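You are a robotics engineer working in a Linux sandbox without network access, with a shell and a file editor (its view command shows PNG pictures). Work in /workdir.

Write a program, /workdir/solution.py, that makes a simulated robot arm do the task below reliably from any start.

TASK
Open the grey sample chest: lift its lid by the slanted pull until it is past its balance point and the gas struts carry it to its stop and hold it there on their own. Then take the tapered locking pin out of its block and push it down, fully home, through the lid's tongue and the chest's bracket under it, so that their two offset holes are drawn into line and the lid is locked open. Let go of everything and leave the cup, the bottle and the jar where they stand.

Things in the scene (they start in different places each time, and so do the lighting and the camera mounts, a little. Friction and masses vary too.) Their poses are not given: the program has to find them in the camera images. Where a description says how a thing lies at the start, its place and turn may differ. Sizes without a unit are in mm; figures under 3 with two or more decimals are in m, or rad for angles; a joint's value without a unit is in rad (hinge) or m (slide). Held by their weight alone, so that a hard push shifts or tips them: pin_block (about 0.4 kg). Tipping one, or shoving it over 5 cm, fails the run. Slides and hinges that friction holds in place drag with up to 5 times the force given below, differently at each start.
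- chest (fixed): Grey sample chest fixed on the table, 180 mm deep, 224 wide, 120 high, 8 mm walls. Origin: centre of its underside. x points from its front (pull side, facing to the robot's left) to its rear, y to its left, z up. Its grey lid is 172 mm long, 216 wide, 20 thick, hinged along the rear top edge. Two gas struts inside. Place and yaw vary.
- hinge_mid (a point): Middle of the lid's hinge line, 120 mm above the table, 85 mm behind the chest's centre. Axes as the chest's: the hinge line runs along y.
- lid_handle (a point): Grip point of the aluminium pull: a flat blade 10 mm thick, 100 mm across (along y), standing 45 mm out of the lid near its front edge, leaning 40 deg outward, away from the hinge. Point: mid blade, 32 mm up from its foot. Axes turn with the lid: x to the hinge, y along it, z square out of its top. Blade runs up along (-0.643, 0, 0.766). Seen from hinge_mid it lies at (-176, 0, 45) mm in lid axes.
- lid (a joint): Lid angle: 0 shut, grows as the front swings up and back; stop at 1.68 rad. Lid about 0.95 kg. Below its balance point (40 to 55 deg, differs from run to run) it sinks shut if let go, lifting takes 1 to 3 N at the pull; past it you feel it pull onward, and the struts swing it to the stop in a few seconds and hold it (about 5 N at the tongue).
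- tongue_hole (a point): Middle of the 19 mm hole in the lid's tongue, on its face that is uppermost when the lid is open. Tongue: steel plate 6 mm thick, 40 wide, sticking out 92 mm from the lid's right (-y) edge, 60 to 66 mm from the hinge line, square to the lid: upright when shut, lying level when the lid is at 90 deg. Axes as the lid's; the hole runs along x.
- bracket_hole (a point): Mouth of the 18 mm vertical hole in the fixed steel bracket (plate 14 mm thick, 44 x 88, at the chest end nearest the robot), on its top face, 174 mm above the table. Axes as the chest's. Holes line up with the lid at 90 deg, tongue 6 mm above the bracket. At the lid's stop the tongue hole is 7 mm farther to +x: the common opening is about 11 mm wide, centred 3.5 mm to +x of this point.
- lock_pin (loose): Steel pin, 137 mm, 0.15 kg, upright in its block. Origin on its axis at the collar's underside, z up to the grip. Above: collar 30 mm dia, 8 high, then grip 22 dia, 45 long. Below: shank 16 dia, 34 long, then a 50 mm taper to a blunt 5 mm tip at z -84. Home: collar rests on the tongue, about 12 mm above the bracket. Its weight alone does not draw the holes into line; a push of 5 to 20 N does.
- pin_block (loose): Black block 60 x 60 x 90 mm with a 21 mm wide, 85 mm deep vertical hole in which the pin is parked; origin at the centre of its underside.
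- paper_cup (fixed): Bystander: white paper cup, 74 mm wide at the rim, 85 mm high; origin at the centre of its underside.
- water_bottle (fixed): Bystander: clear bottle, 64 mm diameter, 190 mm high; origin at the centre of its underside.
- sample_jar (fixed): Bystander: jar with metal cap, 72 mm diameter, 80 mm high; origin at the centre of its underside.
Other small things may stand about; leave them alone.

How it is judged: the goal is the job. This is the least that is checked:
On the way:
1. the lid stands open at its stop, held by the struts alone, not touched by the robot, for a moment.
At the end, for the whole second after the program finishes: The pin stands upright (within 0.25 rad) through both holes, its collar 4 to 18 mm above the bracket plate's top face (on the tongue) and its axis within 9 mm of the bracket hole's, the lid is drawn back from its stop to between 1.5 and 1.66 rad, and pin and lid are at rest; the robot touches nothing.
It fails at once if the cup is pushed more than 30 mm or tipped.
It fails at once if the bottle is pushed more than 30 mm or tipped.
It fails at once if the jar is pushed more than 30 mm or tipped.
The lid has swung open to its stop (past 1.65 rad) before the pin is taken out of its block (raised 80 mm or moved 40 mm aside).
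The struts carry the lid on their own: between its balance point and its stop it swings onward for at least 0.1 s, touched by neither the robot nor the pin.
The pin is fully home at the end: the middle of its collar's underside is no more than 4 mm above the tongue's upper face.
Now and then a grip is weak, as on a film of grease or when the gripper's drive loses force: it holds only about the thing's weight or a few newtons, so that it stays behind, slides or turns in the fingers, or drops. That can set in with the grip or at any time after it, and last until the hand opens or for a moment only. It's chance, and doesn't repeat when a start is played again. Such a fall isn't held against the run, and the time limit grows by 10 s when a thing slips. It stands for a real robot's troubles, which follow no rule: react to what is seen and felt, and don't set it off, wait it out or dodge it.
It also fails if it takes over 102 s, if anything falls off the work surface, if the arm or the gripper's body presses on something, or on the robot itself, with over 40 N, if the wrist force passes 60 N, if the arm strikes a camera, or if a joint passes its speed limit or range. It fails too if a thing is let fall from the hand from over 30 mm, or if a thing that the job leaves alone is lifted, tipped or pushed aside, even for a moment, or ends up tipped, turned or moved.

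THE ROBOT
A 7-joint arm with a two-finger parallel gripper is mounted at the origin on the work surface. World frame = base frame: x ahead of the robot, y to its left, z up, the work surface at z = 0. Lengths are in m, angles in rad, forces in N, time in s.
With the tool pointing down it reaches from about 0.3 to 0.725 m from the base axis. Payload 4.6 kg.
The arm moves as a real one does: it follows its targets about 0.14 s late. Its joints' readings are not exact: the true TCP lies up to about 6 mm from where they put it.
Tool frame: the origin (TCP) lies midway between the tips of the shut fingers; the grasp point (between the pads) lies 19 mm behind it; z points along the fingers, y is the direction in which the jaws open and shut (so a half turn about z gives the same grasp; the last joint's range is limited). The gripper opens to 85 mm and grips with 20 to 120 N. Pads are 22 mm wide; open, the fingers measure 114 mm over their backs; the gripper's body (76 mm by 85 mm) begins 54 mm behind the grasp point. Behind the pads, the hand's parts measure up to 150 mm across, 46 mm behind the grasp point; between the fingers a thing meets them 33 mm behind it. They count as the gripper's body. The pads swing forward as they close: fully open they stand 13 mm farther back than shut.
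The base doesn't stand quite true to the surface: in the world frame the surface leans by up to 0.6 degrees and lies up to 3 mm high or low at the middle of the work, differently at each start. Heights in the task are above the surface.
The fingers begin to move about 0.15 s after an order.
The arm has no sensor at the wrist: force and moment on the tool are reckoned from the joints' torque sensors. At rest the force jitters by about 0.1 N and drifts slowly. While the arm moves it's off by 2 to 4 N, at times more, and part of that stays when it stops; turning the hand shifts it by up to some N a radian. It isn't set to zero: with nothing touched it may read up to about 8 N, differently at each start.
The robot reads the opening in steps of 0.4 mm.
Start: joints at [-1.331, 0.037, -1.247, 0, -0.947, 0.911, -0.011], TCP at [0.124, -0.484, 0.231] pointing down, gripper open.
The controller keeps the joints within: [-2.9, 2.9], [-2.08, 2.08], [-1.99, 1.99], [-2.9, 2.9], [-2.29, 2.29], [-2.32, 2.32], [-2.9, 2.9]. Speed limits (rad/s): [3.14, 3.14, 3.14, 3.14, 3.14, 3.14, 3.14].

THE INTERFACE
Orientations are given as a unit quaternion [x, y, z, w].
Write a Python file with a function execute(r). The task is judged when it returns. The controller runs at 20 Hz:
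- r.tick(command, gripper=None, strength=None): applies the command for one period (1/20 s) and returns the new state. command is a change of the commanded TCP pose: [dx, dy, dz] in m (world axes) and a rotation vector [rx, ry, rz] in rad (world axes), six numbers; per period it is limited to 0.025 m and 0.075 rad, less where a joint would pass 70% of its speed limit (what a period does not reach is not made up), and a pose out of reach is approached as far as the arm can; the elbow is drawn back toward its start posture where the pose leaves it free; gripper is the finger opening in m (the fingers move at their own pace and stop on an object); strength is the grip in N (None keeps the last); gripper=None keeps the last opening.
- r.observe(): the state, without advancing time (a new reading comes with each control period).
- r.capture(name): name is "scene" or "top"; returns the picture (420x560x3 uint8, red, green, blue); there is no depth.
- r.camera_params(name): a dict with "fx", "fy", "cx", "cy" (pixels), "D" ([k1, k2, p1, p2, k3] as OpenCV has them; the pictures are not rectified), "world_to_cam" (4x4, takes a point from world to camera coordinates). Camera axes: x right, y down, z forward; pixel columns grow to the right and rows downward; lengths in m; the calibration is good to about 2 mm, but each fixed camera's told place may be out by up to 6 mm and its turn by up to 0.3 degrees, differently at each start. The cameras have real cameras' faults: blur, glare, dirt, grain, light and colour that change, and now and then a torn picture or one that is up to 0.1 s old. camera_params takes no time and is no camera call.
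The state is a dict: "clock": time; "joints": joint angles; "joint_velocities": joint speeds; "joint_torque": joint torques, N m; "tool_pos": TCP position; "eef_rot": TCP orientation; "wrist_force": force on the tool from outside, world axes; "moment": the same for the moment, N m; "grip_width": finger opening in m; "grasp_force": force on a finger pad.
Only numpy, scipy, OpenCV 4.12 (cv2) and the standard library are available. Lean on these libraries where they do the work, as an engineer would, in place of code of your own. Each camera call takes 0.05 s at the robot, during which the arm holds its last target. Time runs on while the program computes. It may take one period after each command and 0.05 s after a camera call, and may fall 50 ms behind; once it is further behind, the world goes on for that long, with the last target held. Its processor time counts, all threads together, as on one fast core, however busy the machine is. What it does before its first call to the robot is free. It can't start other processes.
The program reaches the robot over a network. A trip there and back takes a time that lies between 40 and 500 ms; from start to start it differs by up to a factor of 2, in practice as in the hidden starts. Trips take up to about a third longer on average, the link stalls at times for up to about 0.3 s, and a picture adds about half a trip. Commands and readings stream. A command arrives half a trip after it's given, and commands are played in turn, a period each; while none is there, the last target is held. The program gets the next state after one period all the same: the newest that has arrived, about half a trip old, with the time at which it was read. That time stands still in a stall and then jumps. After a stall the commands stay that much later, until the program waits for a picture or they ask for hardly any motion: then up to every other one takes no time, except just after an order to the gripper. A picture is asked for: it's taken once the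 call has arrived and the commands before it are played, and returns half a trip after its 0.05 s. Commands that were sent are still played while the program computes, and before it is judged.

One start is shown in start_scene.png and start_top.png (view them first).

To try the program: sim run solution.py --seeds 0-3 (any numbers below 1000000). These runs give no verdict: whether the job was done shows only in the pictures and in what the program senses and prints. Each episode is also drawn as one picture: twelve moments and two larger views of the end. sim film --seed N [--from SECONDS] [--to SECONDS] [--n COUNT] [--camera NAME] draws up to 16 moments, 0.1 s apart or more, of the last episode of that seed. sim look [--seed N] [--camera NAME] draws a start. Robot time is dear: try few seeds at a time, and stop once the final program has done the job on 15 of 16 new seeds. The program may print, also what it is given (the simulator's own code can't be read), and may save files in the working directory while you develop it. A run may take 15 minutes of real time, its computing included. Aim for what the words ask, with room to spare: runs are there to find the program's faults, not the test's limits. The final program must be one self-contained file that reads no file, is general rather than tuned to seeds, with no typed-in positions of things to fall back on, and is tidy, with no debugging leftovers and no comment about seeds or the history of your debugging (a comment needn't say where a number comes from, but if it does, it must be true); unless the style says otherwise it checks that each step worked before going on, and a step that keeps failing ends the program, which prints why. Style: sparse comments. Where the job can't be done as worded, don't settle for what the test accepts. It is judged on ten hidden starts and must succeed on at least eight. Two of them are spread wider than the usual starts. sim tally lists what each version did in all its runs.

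View /workdir/start_scene.png

View /workdir/start_top.png

```bash
cd /workdir; ls -la; sim --help; nproc; python3 -c "import scipy,cv2,sys;print(scipy.__version__,cv2.__version__,sys.version)"
```

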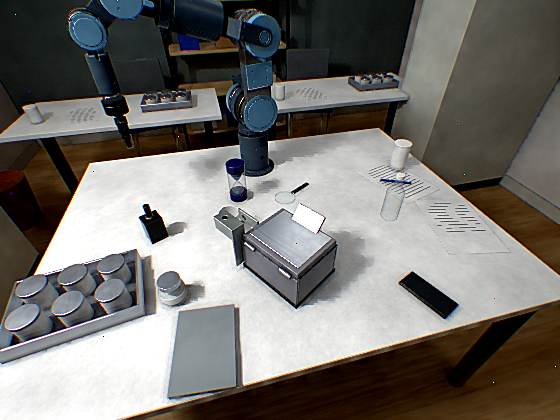

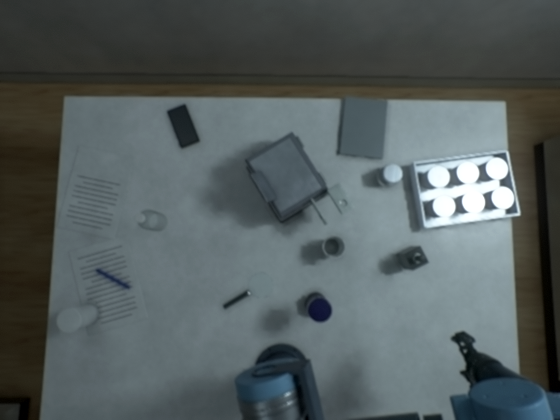

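```text
total 592
drwxr-xr-x  3 agent agent   4096 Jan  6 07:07 .
drwxr-xr-x 23 root  root    4096 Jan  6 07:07 ..
drwxr-xr-x  2 agent agent   4096 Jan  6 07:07 pics
-rw-r--r--  1 agent agent 366239 Jan  1  1970 start_scene.png
-rw-r--r--  1 agent agent 221775 Jan  1  1970 start_top.png
usage: sim [-h] {run,look,film,tally} ...

positional arguments:
  {run,look,film,tally}

options:
  -h, --help            show this help message and exit
4
1.16.1 4.12.0 3.13.15 (main, Aug  5 2026, 12:25:43) [GCC 15.3.0]
```

```bash
cd /workdir; sim run -h; sim look -h; sim film -h; ls pics; python3 -c "
import cv2,numpy as np
a=cv2.imread('start_scene.png')[150:330,120:360];b=cv2.imread('start_top.png')[110:290,220:460]
cv2.imwrite('z.png',np.vstack([cv2.resize(x,None,fx=4,fy=4,interpolation=cv2.INTER_CUBIC) for x in (a,b)]))"; sim look --seed 1; sim tally
```

View /workdir/z.png

```text
usage: sim run [-h] [--seeds SEEDS] [--film] program

positional arguments:
  program

options:
  -h, --help     show this help message and exit
  --seeds SEEDS
  --film
usage: sim look [-h] [--seed SEED] [--camera CAMERA]

options:
  -h, --help       show this help message and exit
  --seed SEED
  --camera CAMERA
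usage: sim film [-h] [--seed SEED] [--from START] [--to STOP] [--n N]
                [--camera CAMERA]

options:
  -h, --help       show this help message and exit
  --seed SEED
  --from START
  --to STOP
  --n N
  --camera CAMERA
picture: /workdir/pics/look_1.png
no runs yet
```

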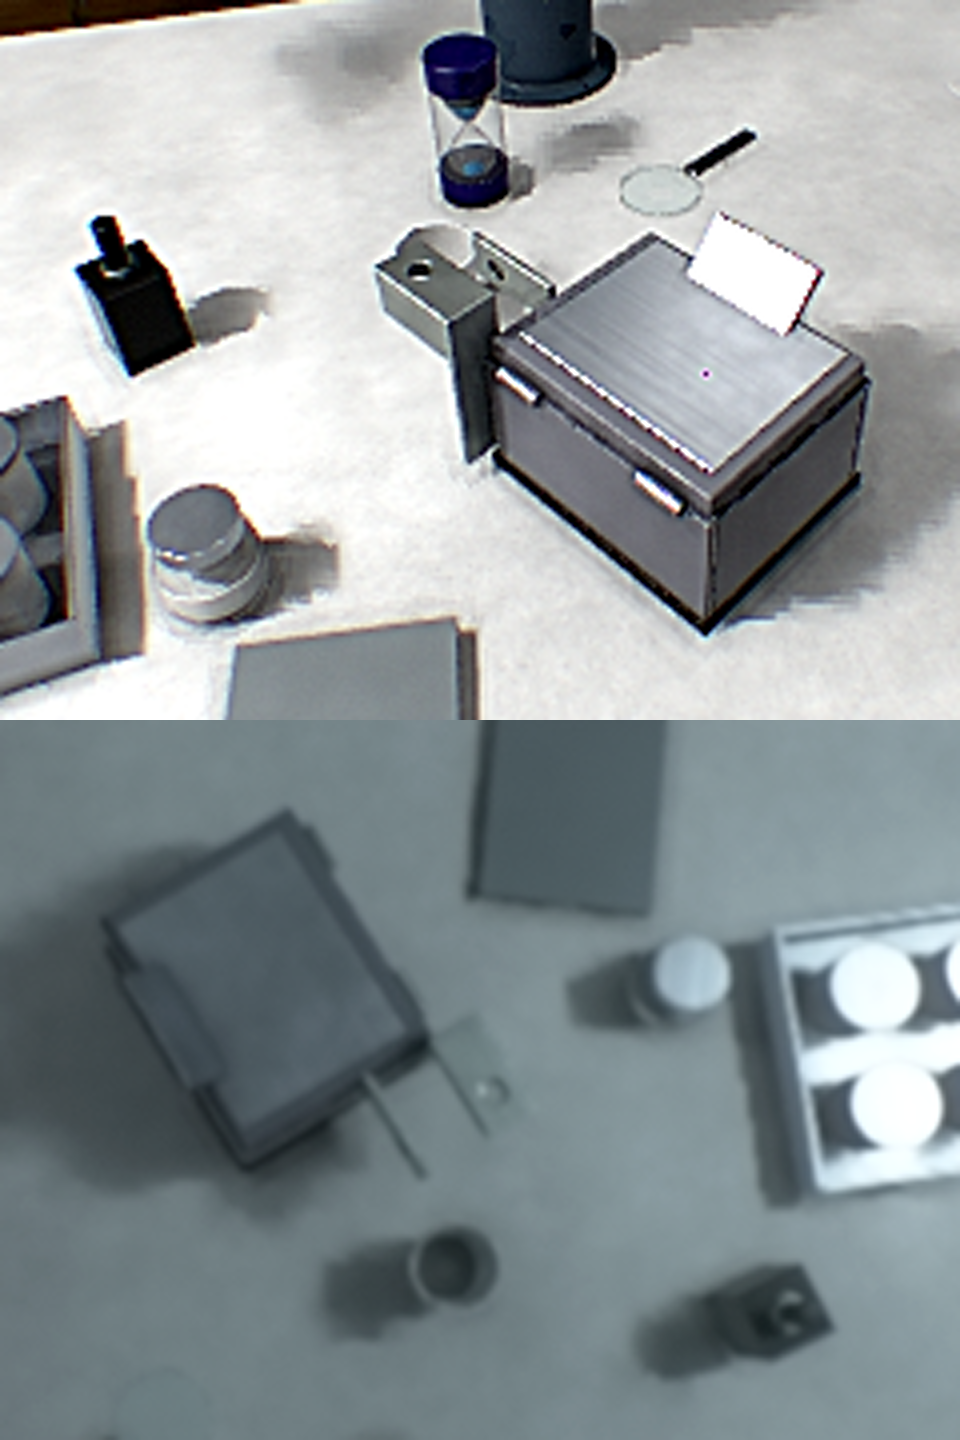

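```bash
cd /workdir; for s in 0 2 3; do sim look --seed $s; done; sim look --seed 1 --camera top; sim look --seed 1 --camera foo; python3 -c "
import cv2,glob
for f in glob.glob('pics/*'): print(f,cv2.imread(f).shape)"
```

View /workdir/pics/look_2.png

```text
picture: /workdir/pics/look_2.png
picture: /workdir/pics/look_3.png
picture: /workdir/pics/look_4.png
picture: /workdir/pics/look_5.png
pics/look_5.png (420, 560, 3)
pics/look_4.png (420, 560, 3)
pics/look_3.png (420, 560, 3)
pics/look_1.png (420, 560, 3)
pics/look_2.png (420, 560, 3)
refused: cameras: scene, top
```

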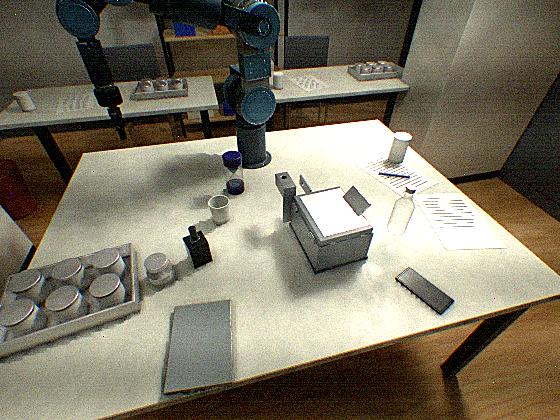

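```bash
cd /workdir; mkdir -p data; cat > grab.py <<'E'
import numpy as np, pickle, time, zlib
def execute(r):
    d={'par':{n:r.camera_params(n) for n in('scene','top')},'scene':[],'top':[]}
    s=r.observe(); d['s']=s
    for i in range(4):
        for n in('scene','top'):
            d[n].append(r.capture(n))
    print(r.observe()['clock'])
    k='%08x'%zlib.crc32(np.asarray(d['par']['top']['world_to_cam']).tobytes())
    print('KEY',k)
    pickle.dump(d,open('data/%s.pkl'%k,'wb'))
    np.set_printoptions(precision=4,suppress=True)
    print(s)
    for n,p in d['par'].items():
        T=np.array(p['world_to_cam']);print(n,p['fx'],p['fy'],p['cx'],p['cy'],p['D'],np.linalg.inv(T)[:3,3],T[2,:3])
E
time sim run grab.py --seeds 0-11 | tee grab.log | cut -c1-900
```

```text
seed 0: ran (3.8 s)
  peaks (forces smoothed over 0.04 s; joint_speed as a share of its limit): {'wrist_N': 0.03, 'joint_speed': 0.0}
  printed:
    2.4083
    KEY e4191a37
    {'clock': 0.0, 'joints': array([-1.3313,  0.0372, -1.2472,  0.0001, -0.9472,  0.9107, -0.0113]), 'joint_velocities': array([-0.0007, -0.0003, -0.0011,  0.0002,  0.    ,  0.    ,  0.0002]), 'joint_torque': array([ -1.3304, -51.2007,  49.8272,  -3.3997,   6.1728,  -0.4544,
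             0.0872]), 'tool_pos': array([ 0.1241, -0.4842,  0.231 ]), 'eef_rot': array([ 0.79  , -0.6131, -0.0002, -0.0002]), 'wrist_force': array([ 1.9689,  1.6102, -2.5585]), 'moment': array([ 0.275 , -0.2129,  0.0765]), 'grasp_force': 0.0, 'grip_width': 0.08523900000000001}
    scene 290.6166666666667 290.6166666666667 279.5 209.5 [0.0016 0.     0.     0.     0.    ] [ 1.203  -0.1782  0.7513] [-0.7253  0.1929 -0.6608]
    top 384.58 384.58 279.5 209.5 [-0.05  0.06  0.    0.    0.  ] [ 0.4044 -0.0123  1.3196] [ 0.0986  0.003  -0.9951]
seed 1: ran (3.81 s)
  peaks (forces smoothed over 0.04 s; joint_speed as a share of its limit): {'wrist_N': 0.03, 'joint_speed': 0.0}
  printed:
    2.4333
    KEY 198083e8
    {'clock': 0.0, 'joints': array([-1.3313,  0.0372, -1.2472,  0.0001, -0.9472,  0.9107, -0.0113]), 'joint_velocities': array([-0.0007, -0.    ,  0.001 ,  0.0001,  0.0006,  0.001 ,  0.0002]), 'joint_torque': array([  0.9835, -50.723 ,  48.0295,  -1.9979,   4.5829,   0.5794,
            -0.015 ]), 'tool_pos': array([ 0.1241, -0.4842,  0.231 ]), 'eef_rot': array([ 0.79  , -0.6131, -0.0003, -0.0002]), 'wrist_force': array([-0.3608, -3.0852, -0.7016]), 'moment': array([-0.0154, -0.0043, -0.017 ]), 'grasp_force': 0.0, 'grip_width': 0.08523900000000001}
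    scene 290.6166666666667 290.6166666666667 279.5 209.5 [0.0016 0.     0.     0.     0.    ] [ 1.2115 -0.1951  0.7056] [-0.7425  0.2237 -0.6313]
    top 384.58 384.58 279.5 209.5 [-0.05  0.06  0.    0.    0.  ] [0.3977 0.0064 1.3389] [ 0.0995  0.0004 -0.995 ]
seed 2: ran (4.03 s)
  peaks (forces smoothed over 0.04 s; joint_speed as a share of its limit): {'wrist_N': 0.03, 'joint_speed': 0.0}
  printed:
    2.6333
    KEY 77142b43
    {'clock': 0.0, 'joints': array([-1.3313,  0.0371, -1.2472,  0.0001, -0.9472,  0.9107, -0.0113]), 'joint_velocities': array([ 0.0005, -0.0007,  0.0004, -0.0005,  0.0003, -0.    ,  0.0002]), 'joint_torque': array([ -0.137 , -56.2165,  49.4354,  -3.1628,   7.4988,  -0.0248,
            -0.0102]), 'tool_pos': array([ 0.1241, -0.4842,  0.231 ]), 'eef_rot': array([ 0.79  , -0.6131, -0.0002, -0.0002]), 'wrist_force': array([-0.1666,  0.0988, -2.6081]), 'moment': array([ 0.0274, -0.198 , -0.013 ]), 'grasp_force': 0.0, 'grip_width': 0.08523900000000001}
    scene 290.6166666666667 290.6166666666667 279.5 209.5 [0.0016 0.     0.     0.     0.    ] [ 1.2209 -0.173   0.735 ] [-0.7334  0.1735 -0.6572]
    top 384.58 384.58 279.5 209.5 [-0.05  0.06  0.    0.    0.  ] [0.3957 0.0133 1.3426] [ 0.1054 -0.0165 -0.9943]
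seed 3: ran (3.3 s)
  peaks (forces smoothed over 0.04 s; joint_speed as a share of its limit): {'wrist_N': 0.05, 'joint_speed': 0.0}
  printed:
    1.9417
    KEY 1daed47f
    {'clock': 0.0, 'joints': array([-1.3313,  0.0372, -1.2472,  0.0001, -0.9472,  0.9107, -0.0113]), 'joint_velocities': array([-0.0001,  0.0003, -0.    , -0.0003, -0.0001, -0.0004, -0.0001]), 'joint_torque': array([ -1.2889, -48.9644,  47.2303,  -3.5781,   5.2488,  -0.0946,
             0.0595]), 'tool_pos': array([ 0.1241, -0.4842,  0.231 ]), 'eef_rot': array([ 0.79  , -0.6131, -0.0003, -0.0002]), 'wrist_force': array([1.2313, 1.0221, 2.121 ]), 'moment': array([-0.0257, -0.0872,  0.0458]), 'grasp_force': 0.0, 'grip_width': 0.08523900000000001}
    scene 290.6166666666667 290.6166666666667 279.5 209.5 [0.0016 0.     0.     0.     0.    ] [ 1.2141 -0.1855  0.7409] [-0.724   0.1865 -0.6641]
    top 384.58 384.58 279.5 209.5 [-0.05  0.06  0.    0.    0.  ] [0.3978 0.0019 1.3408] [ 0.0846  0.0123 -0.9963]
seed 4: ran (3.34 s)
  peaks (forces smoothed over 0.04 s; joint_speed as a share of its limit): {'wrist_N': 0.05, 'joint_speed': 0.0}
  printed:
    1.975
    KEY ce66db27
    {'clock': 0.0, 'joints': array([-1.3313,  0.0371, -1.2472,  0.0001, -0.9472,  0.9107, -0.0113]), 'joint_velocities': array([-0.0001, -0.0011, -0.0002,  0.0002, -0.0001, -0.0005,  0.    ]), 'joint_torque': array([  2.3131, -55.6853,  48.4453,  -1.0203,   5.2594,   0.1295,
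             0.2096]), 'tool_pos': array([ 0.1241, -0.4842,  0.231 ]), 'eef_rot': array([ 0.79  , -0.6131, -0.0002, -0.0002]), 'wrist_force': array([-4.2292, -1.288 , -0.7422]), 'moment': array([-0.2105,  0.6023,  0.2263]), 'grasp_force': 0.0, 'grip_width': 0.08523900000000001}
    scene 290.6166666666667 290.6166666666667 279.5 209.5 [0.0016 0.     0.     0.     0.    ] [ 1.2233 -0.1569  0.7356] [-0.7525  0.1866 -0.6317]
    top 384.58 384.58 279.5 209.5 [-0.05  0.06  0.    0.    0.  ] [ 0.3956 -0.0051  1.3451] [ 0.1047  0.0133 -0.9944]
seed 5: ran (3.15 s)
  peaks (forces smoothed over 0.04 s; joint_speed as a share of its limit): {'wrist_N': 0.04, 'joint_speed': 0.0}
  printed:
    1.7917
    KEY dce6dce1
    {'clock': 0.0, 'joints': array([-1.3313,  0.0372, -1.247 ,  0.0001, -0.9472,  0.9107, -0.0113]), 'joint_velocities': array([-0.0003, -0.0006,  0.0014,  0.0002,  0.0001, -0.0011, -0.0004]), 'joint_torque': array([  0.4293, -49.6018,  52.0879,  -2.3244,   4.5631,   0.7397,
            -0.1181]), 'tool_pos': array([ 0.1241, -0.4842,  0.2311]), 'eef_rot': array([ 0.79  , -0.6131, -0.0002, -0.0002]), 'wrist_force': array([-0.5359, -1.5649, -0.633 ]), 'moment': array([-0.5788,  0.2517, -0.1211]), 'grasp_force': 0.0, 'grip_width': 0.08523900000000001}
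    scene 290.6166666666667 290.6166666666667 279.5 209.5 [0.0016 0.     0.     0.     0.    ] [ 1.2093 -0.1926  0.733 ] [-0.7308  0.2047 -0.6512]
    top 384.58 384.58 279.5 209.5 [-0.05  0.06  0.    0.    0.  ] [0.3969 0.0061 1.3283] [ 0.094  -0.0093 -0.9955]
seed 6: ran (3.23 s)
  peaks (forces smoothed over 0.04 s; joint_speed as a share of its limit): {'wrist_N': 0.03, 'joint_speed': 0.0}
  printed:
    1.8667
    KEY e8dda2ae
    {'clock': 0.0, 'joints': array([-1.3313,  0.0372, -1.2472,  0.0001, -0.9472,  0.9107, -0.0113]), 'joint_velocities': array([ 0.0001, -0.0004, -0.0004,  0.0002,  0.0006, -0.    ,  0.0003]), 'joint_torque': array([  0.3991, -50.001 ,  48.9939,  -3.055 ,   6.5152,  -0.9607,
            -0.4641]), 'tool_pos': array([ 0.1241, -0.4842,  0.231 ]), 'eef_rot': array([ 0.79  , -0.6131, -0.0003, -0.0002]), 'wrist_force': array([0.0571, 2.8328, 0.1356]), 'moment': array([ 0.4349,  0.0157, -0.4627]), 'grasp_force': 0.0, 'grip_width': 0.08523900000000001}
    scene 290.6166666666667 290.6166666666667 279.5 209.5 [0.0016 0.     0.     0.     0.    ] [ 1.2098 -0.1811  0.7394] [-0.7316  0.2062 -0.6498]
    top 384.58 384.58 279.5 209.5 [-0.05  0.06  0.    0.    0.  ] [ 0.4333 -0.0108  1.3345] [ 0.0763 -0.0001 -0.9971]
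seed 7: ran (3.37 s)
  peaks (forces smoothed over 0.04 s; joint_speed as a share of its limit): {'wrist_N': 0.06, 'joint_speed': 0.0}
  printed:
    2.0083
    KEY 2d9a7b9e
    {'clock': 0.0, 'joints': array([-1.3313,  0.0372, -1.2472,  0.0001, -0.9472,  0.9107, -0.0113]), 'joint_velocities': array([ 0.    , -0.    ,  0.0009, -0.0004,  0.    ,  0.0004, -0.0003]), 'joint_torque': array([ -0.4127, -49.7563,  47.6204,  -3.1092,   4.5996,   0.5793,
            -0.0684]), 'tool_pos': array([ 0.1241, -0.4842,  0.231 ]), 'eef_rot': array([ 0.79  , -0.6131, -0.0003, -0.0002]), 'wrist_force': array([ 0.7314, -1.8602, -0.0526]), 'moment': array([-0.2181, -0.0762, -0.0616]), 'grasp_force': 0.0, 'grip_width': 0.08523900000000001}
    scene 290.6166666666667 290.6166666666667 279.5 209.5 [0.0016 0.     0.     0.     0.    ] [ 1.1938 -0.197   0.7137] [-0.7331  0.2051 -0.6484]
    top 384.58 384.58 279.5 209.5 [-0.05  0.06  0.    0.    0.  ] [ 0.3773 -0.0145  1.3227] [ 0.1154  0.0239 -0.993 ]
seed 8: ran (4.04 s)
  peaks (forces smoothed over 0.04 s; joint_speed as a share of its limit): {'wrist_N': 0.04, 'joint_speed': 0.0}
  printed:
    2.6583
    KEY 64b5d7ba
    {'clock': 0.0, 'joints': array([-1.3313,  0.0372, -1.2472,  0.0001, -0.9472,  0.9107, -0.0113]), 'joint_velocities': array([-0.    , -0.    ,  0.0001,  0.0002, -0.0002, -0.0008, -0.0008]), 'joint_torque': array([  0.6159, -49.3365,  47.0737,  -2.7746,   4.9315,   0.0552,
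             0.0057]), 'tool_pos': array([ 0.1241, -0.4842,  0.231 ]), 'eef_rot': array([ 0.79  , -0.6131, -0.0003, -0.0002]), 'wrist_force': array([-0.5531, -1.2645,  2.2386]), 'moment': array([ 0.1791, -0.0619, -0.0029]), 'grasp_force': 0.0, 'grip_width': 0.08523900000000001}
    scene 290.6166666666667 290.6166666666667 279.5 209.5 [0.0016 0.     0.     0.     0.    ] [ 1.2386 -0.1742  0.7078] [-0.7702  0.1762 -0.6129]
    top 384.58 384.58 279.5 209.5 [-0.05  0.06  0.    0.    0.  ] [0.4233 0.0152 1.3339] [ 0.0792 -0.0244 -0.9966]
seed 9: ran (3.94 s)
  peaks (forces smoothed over 0.04 s; joint_speed as a share of its limit): {'wrist_N': 0.06, 'joint_speed': 0.0}
  printed:
    2.55
    KEY bebc6bb2
    {'clock': 0.0, 'joints': array([-1.3313,  0.0371, -1.2472,  0.0001, -0.9472,  0.9107, -0.0113]), 'joint_velocities': array([-0.0003, -0.0008,  0.0005, -0.0004,  0.    ,  0.0003,  0.    ]), 'joint_torque': array([  0.725 , -55.4435,  48.1489,  -2.1589,   5.2572,   0.0252,
             0.0403]), 'tool_pos': array([ 0.1241, -0.4842,  0.231 ]), 'eef_rot': array([ 0.79  , -0.6131, -0.0002, -0.0002]), 'wrist_force': array([-0.6933, -0.3574,  0.0962]), 'moment': array([ 0.0232, -0.0201,  0.0429]), 'grasp_force': 0.0, 'grip_width': 0.08523900000000001}
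    scene 290.6166666666667 290.6166666666667 279.5 209.5 [0.0016 0.     0.     0.     0.    ] [ 1.2152 -0.1644  0.7176] [-0.7469  0.1964 -0.6352]
    top 384.58 384.58 279.5 209.5 [-0.05  0.06  0.    0.    0.  ] [0.4061 0.0097 1.3427] [ 0.1009 -0.0082 -0.9949]
seed 10: ran (4.04 s)
  peaks (forces smoothed over 0.04 s; joint_speed as a share of its limit): {'wrist_N': 0.09, 'joint_speed': 0.0}
  printed:
    2.65
    KEY e028f44c
    {'clock': 0.0, 'joints': array([-1.3313,  0.0372, -1.247 ,  0.0001, -0.9472,  0.9107, -0.0113]), 'joint_velocities': array([ 0.0004, -0.0003,  0.0011,  0.0005, -0.0003, -0.0009, -0.0006]), 'joint_torque': array([ -0.2525, -48.3198,  51.9437,  -2.8903,   7.7891,  -0.5764,
            -0.7304]), 'tool_pos': array([ 0.1241, -0.4842,  0.2311]), 'eef_rot': array([ 0.79  , -0.6131, -0.0002, -0.0002]), 'wrist_force': array([1.6006, 3.7174, 2.162 ]), 'moment': array([-0.1862,  0.4984, -0.7206]), 'grasp_force': 0.0, 'grip_width': 0.08523900000000001}
    scene 290.6166666666667 290.6166666666667 279.5 209.5 [0.0016 0.     0.     0.     0.    ] [ 1.211  -0.1719  0.73  ] [-0.7204  0.1993 -0.6643]
    top 384.58 384.58 279.5 209.5 [-0.05  0.06  0.    0.    0.  ] [ 0.4326 -0.0092  1.3504] [ 0.0544 -0.0019 -0.9985]
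seed 11: ran (4.21 s)
  peaks (forces smoothed over 0.04 s; joint_speed as a share of its limit): {'wrist_N': 0.04, 'joint_speed': 0.0}
  printed:
    2.7917
    KEY 6eb8932c
    {'clock': 0.0, 'joints': array([-1.3313,  0.0371, -1.2472,  0.0001, -0.9472,  0.9107, -0.0113]), 'joint_velocities': array([-0.0008, -0.0018,  0.0001, -0.0003, -0.0003, -0.0002, -0.0006]), 'joint_torque': array([  0.5644, -56.4863,  49.636 ,  -2.0387,   6.1508,  -0.4554,
            -0.0303]), 'tool_pos': array([ 0.1241, -0.4842,  0.231 ]), 'eef_rot': array([ 0.79  , -0.6131, -0.0002, -0.0002]), 'wrist_force': array([-1.7348,  1.6687, -2.0783]), 'moment': array([ 0.0659,  0.0136, -0.0413]), 'grasp_force': 0.0, 'grip_width': 0.08523900000000001}
    scene 290.6166666666667 290.6166666666667 279.5 209.5 [0.0016 0.     0.     0.     0.    ] [ 1.1947 -0.1552  0.7353] [-0.7338  0.1687 -0.6581]
    top 384.58 384.58 279.5 209.5 [-0.05  0.06  0.    0.    0.  ] [0.3884 0.0019 1.3454] [ 0.1043  0.0095 -0.9945]
12 run

real	0m32.074s
user	0m0.030s
sys	0m0.019s
```

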